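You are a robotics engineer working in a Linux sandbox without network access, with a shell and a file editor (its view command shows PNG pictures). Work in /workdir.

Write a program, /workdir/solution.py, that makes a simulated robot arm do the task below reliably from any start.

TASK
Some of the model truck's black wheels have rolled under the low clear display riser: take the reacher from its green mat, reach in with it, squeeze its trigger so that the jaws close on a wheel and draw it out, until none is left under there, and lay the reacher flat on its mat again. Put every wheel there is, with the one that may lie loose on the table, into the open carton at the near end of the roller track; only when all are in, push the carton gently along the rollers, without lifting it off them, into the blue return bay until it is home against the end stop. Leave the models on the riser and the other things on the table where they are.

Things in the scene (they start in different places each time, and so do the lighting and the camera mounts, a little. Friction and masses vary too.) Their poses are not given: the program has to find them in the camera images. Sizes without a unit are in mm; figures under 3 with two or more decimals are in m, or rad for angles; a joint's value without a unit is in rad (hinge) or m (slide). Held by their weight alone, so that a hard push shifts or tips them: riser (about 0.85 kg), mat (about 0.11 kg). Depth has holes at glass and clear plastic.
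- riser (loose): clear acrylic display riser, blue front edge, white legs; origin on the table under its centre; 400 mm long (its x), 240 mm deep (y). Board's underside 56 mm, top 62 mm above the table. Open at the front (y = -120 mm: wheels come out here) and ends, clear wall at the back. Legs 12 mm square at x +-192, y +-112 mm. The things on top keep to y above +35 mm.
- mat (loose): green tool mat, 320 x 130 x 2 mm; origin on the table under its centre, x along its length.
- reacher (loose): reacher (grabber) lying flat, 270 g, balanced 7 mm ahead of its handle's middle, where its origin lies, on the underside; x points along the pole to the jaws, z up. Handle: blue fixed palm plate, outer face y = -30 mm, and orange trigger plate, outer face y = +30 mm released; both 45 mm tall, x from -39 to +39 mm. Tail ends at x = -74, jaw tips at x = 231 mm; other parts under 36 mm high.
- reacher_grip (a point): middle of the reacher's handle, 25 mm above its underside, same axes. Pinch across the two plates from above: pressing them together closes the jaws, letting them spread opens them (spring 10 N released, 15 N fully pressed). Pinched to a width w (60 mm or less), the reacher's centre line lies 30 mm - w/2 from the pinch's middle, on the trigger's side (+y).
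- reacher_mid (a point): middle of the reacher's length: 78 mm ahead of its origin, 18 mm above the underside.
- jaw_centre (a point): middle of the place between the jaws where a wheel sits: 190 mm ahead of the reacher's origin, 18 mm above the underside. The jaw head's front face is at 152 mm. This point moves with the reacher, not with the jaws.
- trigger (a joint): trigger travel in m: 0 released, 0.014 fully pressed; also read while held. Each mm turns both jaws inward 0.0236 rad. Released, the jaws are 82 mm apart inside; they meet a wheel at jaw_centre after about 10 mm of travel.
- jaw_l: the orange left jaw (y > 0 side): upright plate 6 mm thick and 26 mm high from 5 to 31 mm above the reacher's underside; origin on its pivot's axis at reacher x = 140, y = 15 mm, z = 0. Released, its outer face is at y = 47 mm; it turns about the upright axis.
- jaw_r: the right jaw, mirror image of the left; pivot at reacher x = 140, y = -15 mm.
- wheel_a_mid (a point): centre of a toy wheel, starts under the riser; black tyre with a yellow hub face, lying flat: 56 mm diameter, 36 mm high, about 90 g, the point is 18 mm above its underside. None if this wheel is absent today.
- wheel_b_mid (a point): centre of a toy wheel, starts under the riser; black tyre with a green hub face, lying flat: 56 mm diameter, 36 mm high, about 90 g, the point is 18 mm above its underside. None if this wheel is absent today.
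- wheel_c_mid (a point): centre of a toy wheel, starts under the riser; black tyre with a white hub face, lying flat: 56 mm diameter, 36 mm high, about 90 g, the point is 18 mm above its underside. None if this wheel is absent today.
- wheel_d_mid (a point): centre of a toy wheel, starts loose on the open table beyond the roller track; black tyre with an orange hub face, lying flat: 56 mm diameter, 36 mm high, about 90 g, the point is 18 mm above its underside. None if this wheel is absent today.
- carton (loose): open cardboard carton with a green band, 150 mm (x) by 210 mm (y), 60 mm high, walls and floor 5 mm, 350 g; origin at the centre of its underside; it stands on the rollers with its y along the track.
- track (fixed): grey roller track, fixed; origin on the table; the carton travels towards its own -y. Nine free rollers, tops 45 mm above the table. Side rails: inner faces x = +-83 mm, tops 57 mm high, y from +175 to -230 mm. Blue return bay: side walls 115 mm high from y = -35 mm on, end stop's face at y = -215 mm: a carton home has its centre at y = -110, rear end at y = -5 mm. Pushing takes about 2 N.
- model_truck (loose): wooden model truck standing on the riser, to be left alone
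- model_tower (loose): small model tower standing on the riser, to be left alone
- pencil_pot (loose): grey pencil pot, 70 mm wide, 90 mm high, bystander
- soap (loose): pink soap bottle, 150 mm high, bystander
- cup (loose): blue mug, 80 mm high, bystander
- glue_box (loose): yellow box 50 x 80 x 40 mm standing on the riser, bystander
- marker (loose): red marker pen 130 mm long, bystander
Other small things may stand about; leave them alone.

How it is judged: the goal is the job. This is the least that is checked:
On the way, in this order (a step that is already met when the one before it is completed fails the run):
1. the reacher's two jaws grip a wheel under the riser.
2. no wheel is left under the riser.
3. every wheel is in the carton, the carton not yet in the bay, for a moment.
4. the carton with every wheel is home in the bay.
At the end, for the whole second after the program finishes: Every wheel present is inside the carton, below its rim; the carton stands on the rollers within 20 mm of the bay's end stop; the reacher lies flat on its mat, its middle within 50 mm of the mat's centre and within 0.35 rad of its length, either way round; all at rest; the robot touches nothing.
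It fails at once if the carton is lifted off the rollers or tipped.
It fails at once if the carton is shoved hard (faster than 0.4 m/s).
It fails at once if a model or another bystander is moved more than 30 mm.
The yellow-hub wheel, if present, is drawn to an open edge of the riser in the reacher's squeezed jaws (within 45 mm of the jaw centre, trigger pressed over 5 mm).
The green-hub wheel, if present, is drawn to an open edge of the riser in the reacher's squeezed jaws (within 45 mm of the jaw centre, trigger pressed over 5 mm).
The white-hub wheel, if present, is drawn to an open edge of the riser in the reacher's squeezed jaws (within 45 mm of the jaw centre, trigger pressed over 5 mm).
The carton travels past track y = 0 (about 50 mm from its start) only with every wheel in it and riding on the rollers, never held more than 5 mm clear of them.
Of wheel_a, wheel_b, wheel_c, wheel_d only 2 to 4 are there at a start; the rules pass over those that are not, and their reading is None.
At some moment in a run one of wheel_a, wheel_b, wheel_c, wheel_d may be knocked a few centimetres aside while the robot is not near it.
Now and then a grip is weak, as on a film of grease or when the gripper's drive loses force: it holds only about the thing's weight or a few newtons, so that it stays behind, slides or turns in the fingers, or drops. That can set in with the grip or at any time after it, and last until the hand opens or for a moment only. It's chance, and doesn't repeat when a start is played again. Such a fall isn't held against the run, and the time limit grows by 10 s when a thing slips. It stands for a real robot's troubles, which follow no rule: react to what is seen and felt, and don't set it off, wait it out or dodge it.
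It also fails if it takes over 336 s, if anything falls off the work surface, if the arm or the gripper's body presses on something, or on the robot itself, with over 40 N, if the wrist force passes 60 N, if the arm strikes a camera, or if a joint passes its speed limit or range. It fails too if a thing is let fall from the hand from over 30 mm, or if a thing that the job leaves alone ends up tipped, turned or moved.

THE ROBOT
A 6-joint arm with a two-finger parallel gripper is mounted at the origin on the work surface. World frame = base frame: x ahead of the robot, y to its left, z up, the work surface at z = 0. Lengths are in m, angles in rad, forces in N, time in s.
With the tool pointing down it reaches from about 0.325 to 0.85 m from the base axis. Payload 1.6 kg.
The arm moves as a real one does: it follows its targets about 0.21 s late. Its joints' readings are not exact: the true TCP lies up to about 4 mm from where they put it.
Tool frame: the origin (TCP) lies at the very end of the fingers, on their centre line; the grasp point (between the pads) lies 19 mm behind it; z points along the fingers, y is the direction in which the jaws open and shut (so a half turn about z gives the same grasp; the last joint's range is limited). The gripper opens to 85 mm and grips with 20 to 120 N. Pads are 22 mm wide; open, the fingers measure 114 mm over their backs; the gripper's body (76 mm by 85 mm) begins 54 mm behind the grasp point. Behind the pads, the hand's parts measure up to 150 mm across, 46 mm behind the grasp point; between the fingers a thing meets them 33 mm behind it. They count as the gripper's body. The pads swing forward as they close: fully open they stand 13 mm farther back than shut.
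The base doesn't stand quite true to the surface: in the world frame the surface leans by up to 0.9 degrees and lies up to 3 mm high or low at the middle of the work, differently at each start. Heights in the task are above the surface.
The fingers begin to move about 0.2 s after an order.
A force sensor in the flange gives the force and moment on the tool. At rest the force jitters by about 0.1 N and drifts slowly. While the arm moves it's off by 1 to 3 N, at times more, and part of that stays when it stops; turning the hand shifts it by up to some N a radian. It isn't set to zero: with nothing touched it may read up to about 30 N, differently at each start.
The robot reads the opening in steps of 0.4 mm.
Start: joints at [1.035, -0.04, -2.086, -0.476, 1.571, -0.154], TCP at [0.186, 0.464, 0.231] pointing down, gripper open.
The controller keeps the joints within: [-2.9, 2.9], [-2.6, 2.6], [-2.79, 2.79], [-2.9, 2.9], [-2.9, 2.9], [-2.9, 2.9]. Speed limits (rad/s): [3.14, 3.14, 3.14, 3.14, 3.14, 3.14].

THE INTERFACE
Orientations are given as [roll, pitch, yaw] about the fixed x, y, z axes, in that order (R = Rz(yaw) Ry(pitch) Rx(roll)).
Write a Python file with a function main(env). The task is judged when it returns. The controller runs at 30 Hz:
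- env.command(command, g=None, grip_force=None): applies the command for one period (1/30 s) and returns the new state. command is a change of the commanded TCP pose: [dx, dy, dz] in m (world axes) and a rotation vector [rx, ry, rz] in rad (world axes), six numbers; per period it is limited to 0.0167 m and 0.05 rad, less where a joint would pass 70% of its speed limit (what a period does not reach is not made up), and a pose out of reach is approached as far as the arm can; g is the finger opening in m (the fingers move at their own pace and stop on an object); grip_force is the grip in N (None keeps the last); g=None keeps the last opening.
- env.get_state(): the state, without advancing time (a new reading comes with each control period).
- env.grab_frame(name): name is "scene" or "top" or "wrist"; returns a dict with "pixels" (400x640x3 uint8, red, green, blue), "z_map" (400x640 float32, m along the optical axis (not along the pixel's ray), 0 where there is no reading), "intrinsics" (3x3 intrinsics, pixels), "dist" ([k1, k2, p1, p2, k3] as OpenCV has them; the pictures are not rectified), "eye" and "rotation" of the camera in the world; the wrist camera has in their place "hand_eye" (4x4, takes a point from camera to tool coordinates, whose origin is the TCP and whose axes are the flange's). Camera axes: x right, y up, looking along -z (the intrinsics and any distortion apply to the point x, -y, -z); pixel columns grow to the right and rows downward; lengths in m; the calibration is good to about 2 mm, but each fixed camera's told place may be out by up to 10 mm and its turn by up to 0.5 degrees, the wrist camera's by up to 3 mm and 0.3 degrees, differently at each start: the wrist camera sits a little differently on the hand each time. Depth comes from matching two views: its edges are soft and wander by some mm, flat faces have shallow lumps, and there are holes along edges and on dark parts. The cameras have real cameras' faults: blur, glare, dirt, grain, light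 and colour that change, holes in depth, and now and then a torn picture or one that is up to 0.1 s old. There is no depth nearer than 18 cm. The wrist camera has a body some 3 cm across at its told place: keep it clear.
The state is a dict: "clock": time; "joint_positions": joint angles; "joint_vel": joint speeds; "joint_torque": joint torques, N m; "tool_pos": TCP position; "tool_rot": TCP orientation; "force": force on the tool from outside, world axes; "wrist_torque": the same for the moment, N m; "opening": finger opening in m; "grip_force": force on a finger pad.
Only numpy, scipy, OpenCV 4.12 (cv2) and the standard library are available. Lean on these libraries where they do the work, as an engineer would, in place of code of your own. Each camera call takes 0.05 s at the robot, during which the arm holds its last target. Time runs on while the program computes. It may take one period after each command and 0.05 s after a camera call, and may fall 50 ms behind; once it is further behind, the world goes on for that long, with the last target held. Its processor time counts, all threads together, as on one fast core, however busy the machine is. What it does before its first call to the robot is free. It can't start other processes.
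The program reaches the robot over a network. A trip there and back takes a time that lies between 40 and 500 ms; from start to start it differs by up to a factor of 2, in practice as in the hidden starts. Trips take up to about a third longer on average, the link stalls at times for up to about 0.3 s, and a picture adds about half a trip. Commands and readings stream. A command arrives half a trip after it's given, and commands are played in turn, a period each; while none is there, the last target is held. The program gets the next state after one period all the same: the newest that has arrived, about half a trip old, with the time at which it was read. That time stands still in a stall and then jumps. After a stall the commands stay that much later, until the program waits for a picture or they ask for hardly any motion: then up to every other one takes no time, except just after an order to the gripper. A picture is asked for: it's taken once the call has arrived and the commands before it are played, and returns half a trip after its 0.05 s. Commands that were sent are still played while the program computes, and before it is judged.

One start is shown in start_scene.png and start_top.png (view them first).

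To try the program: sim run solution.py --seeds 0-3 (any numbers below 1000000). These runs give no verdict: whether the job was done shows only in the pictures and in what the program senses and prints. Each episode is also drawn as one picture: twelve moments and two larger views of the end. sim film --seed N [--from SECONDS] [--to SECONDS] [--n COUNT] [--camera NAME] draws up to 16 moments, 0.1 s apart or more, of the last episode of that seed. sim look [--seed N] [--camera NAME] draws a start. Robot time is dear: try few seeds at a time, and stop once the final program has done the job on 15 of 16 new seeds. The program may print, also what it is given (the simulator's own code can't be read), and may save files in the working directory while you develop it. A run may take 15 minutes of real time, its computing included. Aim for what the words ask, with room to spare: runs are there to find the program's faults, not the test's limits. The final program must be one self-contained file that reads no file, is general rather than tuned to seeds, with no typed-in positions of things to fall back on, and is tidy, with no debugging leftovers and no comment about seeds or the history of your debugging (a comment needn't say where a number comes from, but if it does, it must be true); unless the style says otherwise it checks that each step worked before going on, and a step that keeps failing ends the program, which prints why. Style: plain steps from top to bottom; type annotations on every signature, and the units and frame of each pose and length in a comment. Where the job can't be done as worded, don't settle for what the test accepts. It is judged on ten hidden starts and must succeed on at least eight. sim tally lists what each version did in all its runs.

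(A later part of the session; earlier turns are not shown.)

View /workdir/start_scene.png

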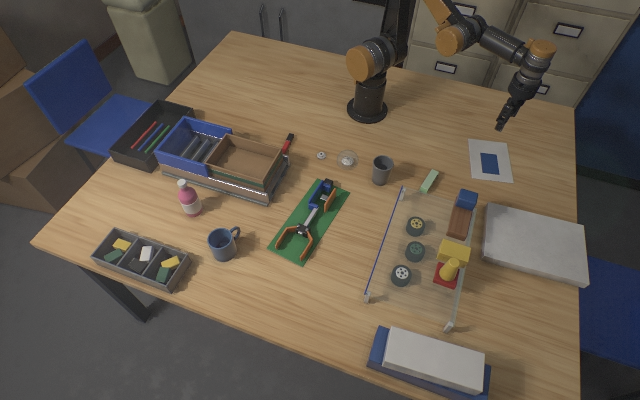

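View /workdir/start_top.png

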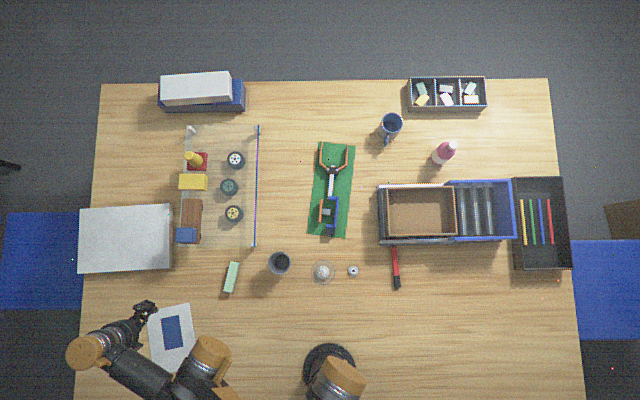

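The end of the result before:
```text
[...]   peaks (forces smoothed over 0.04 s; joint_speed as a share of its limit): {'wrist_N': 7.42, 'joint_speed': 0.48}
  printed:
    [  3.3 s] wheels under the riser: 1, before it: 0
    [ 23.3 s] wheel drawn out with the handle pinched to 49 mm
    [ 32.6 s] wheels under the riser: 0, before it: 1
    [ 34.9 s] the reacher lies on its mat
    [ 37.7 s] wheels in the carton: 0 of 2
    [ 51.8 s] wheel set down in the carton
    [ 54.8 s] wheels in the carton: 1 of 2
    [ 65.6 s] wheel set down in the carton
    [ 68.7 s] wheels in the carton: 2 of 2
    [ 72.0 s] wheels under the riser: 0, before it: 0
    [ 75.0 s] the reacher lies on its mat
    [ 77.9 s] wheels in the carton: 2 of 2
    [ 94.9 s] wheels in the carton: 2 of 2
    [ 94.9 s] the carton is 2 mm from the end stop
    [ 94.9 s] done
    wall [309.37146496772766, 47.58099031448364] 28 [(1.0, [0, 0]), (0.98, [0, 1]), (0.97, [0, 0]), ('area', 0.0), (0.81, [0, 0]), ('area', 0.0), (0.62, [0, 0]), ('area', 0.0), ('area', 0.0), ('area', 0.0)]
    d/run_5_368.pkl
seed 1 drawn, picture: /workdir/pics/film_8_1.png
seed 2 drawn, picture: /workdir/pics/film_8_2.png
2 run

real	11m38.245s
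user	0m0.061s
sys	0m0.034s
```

```bash
cd /workdir; wc -l part1.py part2.py hook.py; rm -f d/run_5_1* ; ls -la d; sim film --seed 1 --from 41 --to 50 --n 6 --camera top
```

View /workdir/pics/film_8_1.png

```text
  393 part1.py
  738 part2.py
   21 hook.py
 1152 total
total 192404
drwxr-xr-x 2 agent agent     4096 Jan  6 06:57 .
drwxr-xr-x 4 agent agent     4096 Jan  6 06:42 ..
-rw-r--r-- 1 agent agent  5378097 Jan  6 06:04 p0.pkl
-rw-r--r-- 1 agent agent 17929761 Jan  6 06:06 p1_1.pkl
-rw-r--r-- 1 agent agent 17929761 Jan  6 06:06 p1_2.pkl
-rw-r--r-- 1 agent agent 18448641 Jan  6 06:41 run_3_368.pkl
-rw-r--r-- 1 agent agent 18453888 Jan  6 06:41 run_4_6907.pkl
-rw-r--r-- 1 agent agent 51748769 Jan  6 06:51 run_5_368.pkl
-rw-r--r-- 1 agent agent 67108864 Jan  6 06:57 run_6_1610.pkl
picture: /workdir/pics/part_3_1.png
```

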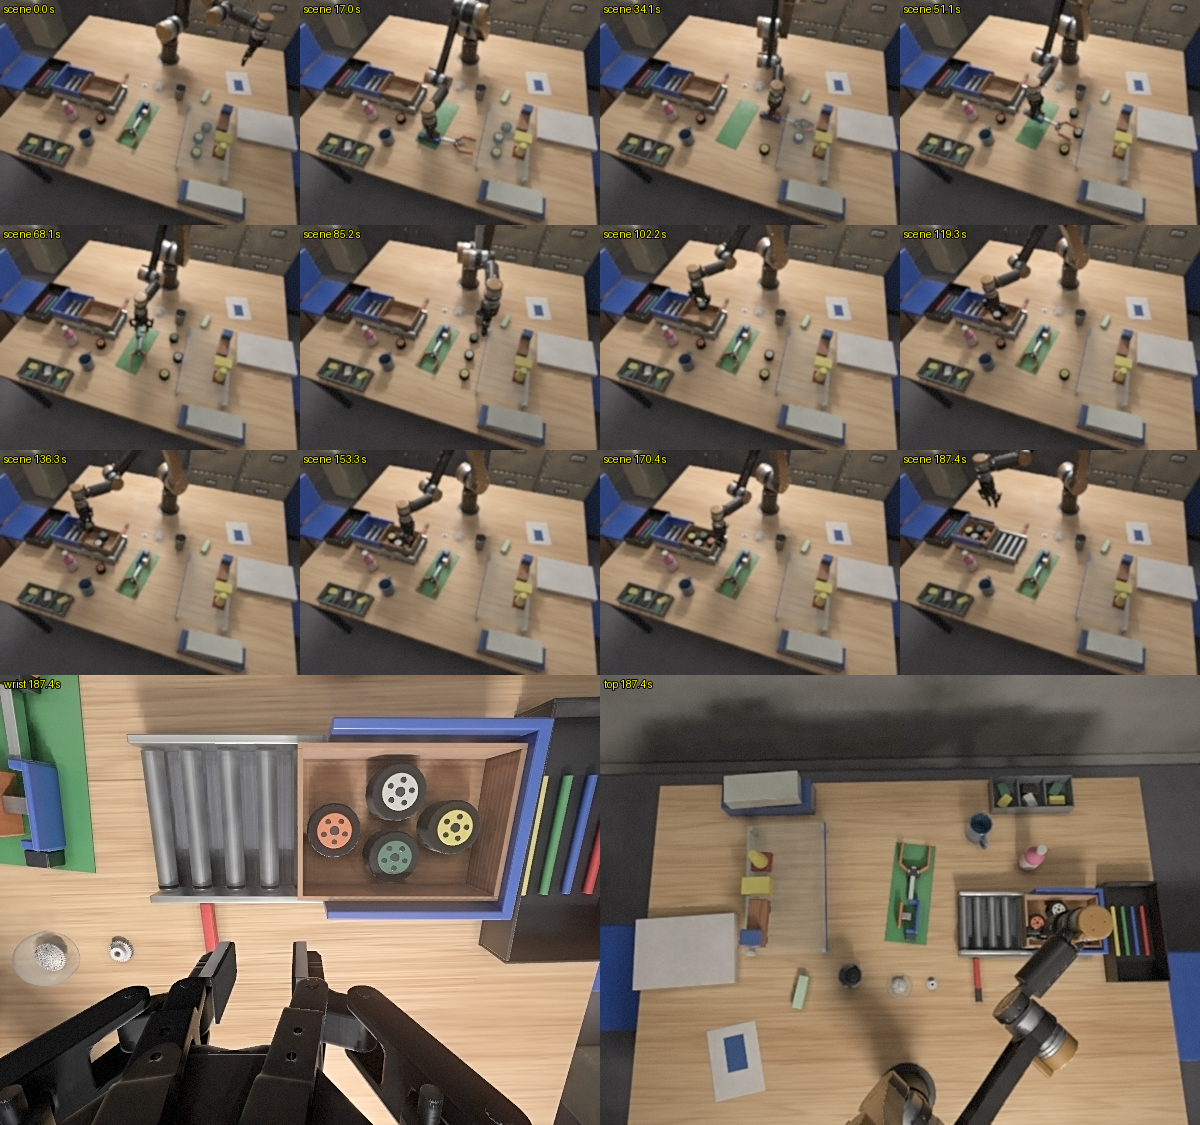

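View /workdir/pics/part_3_1.png

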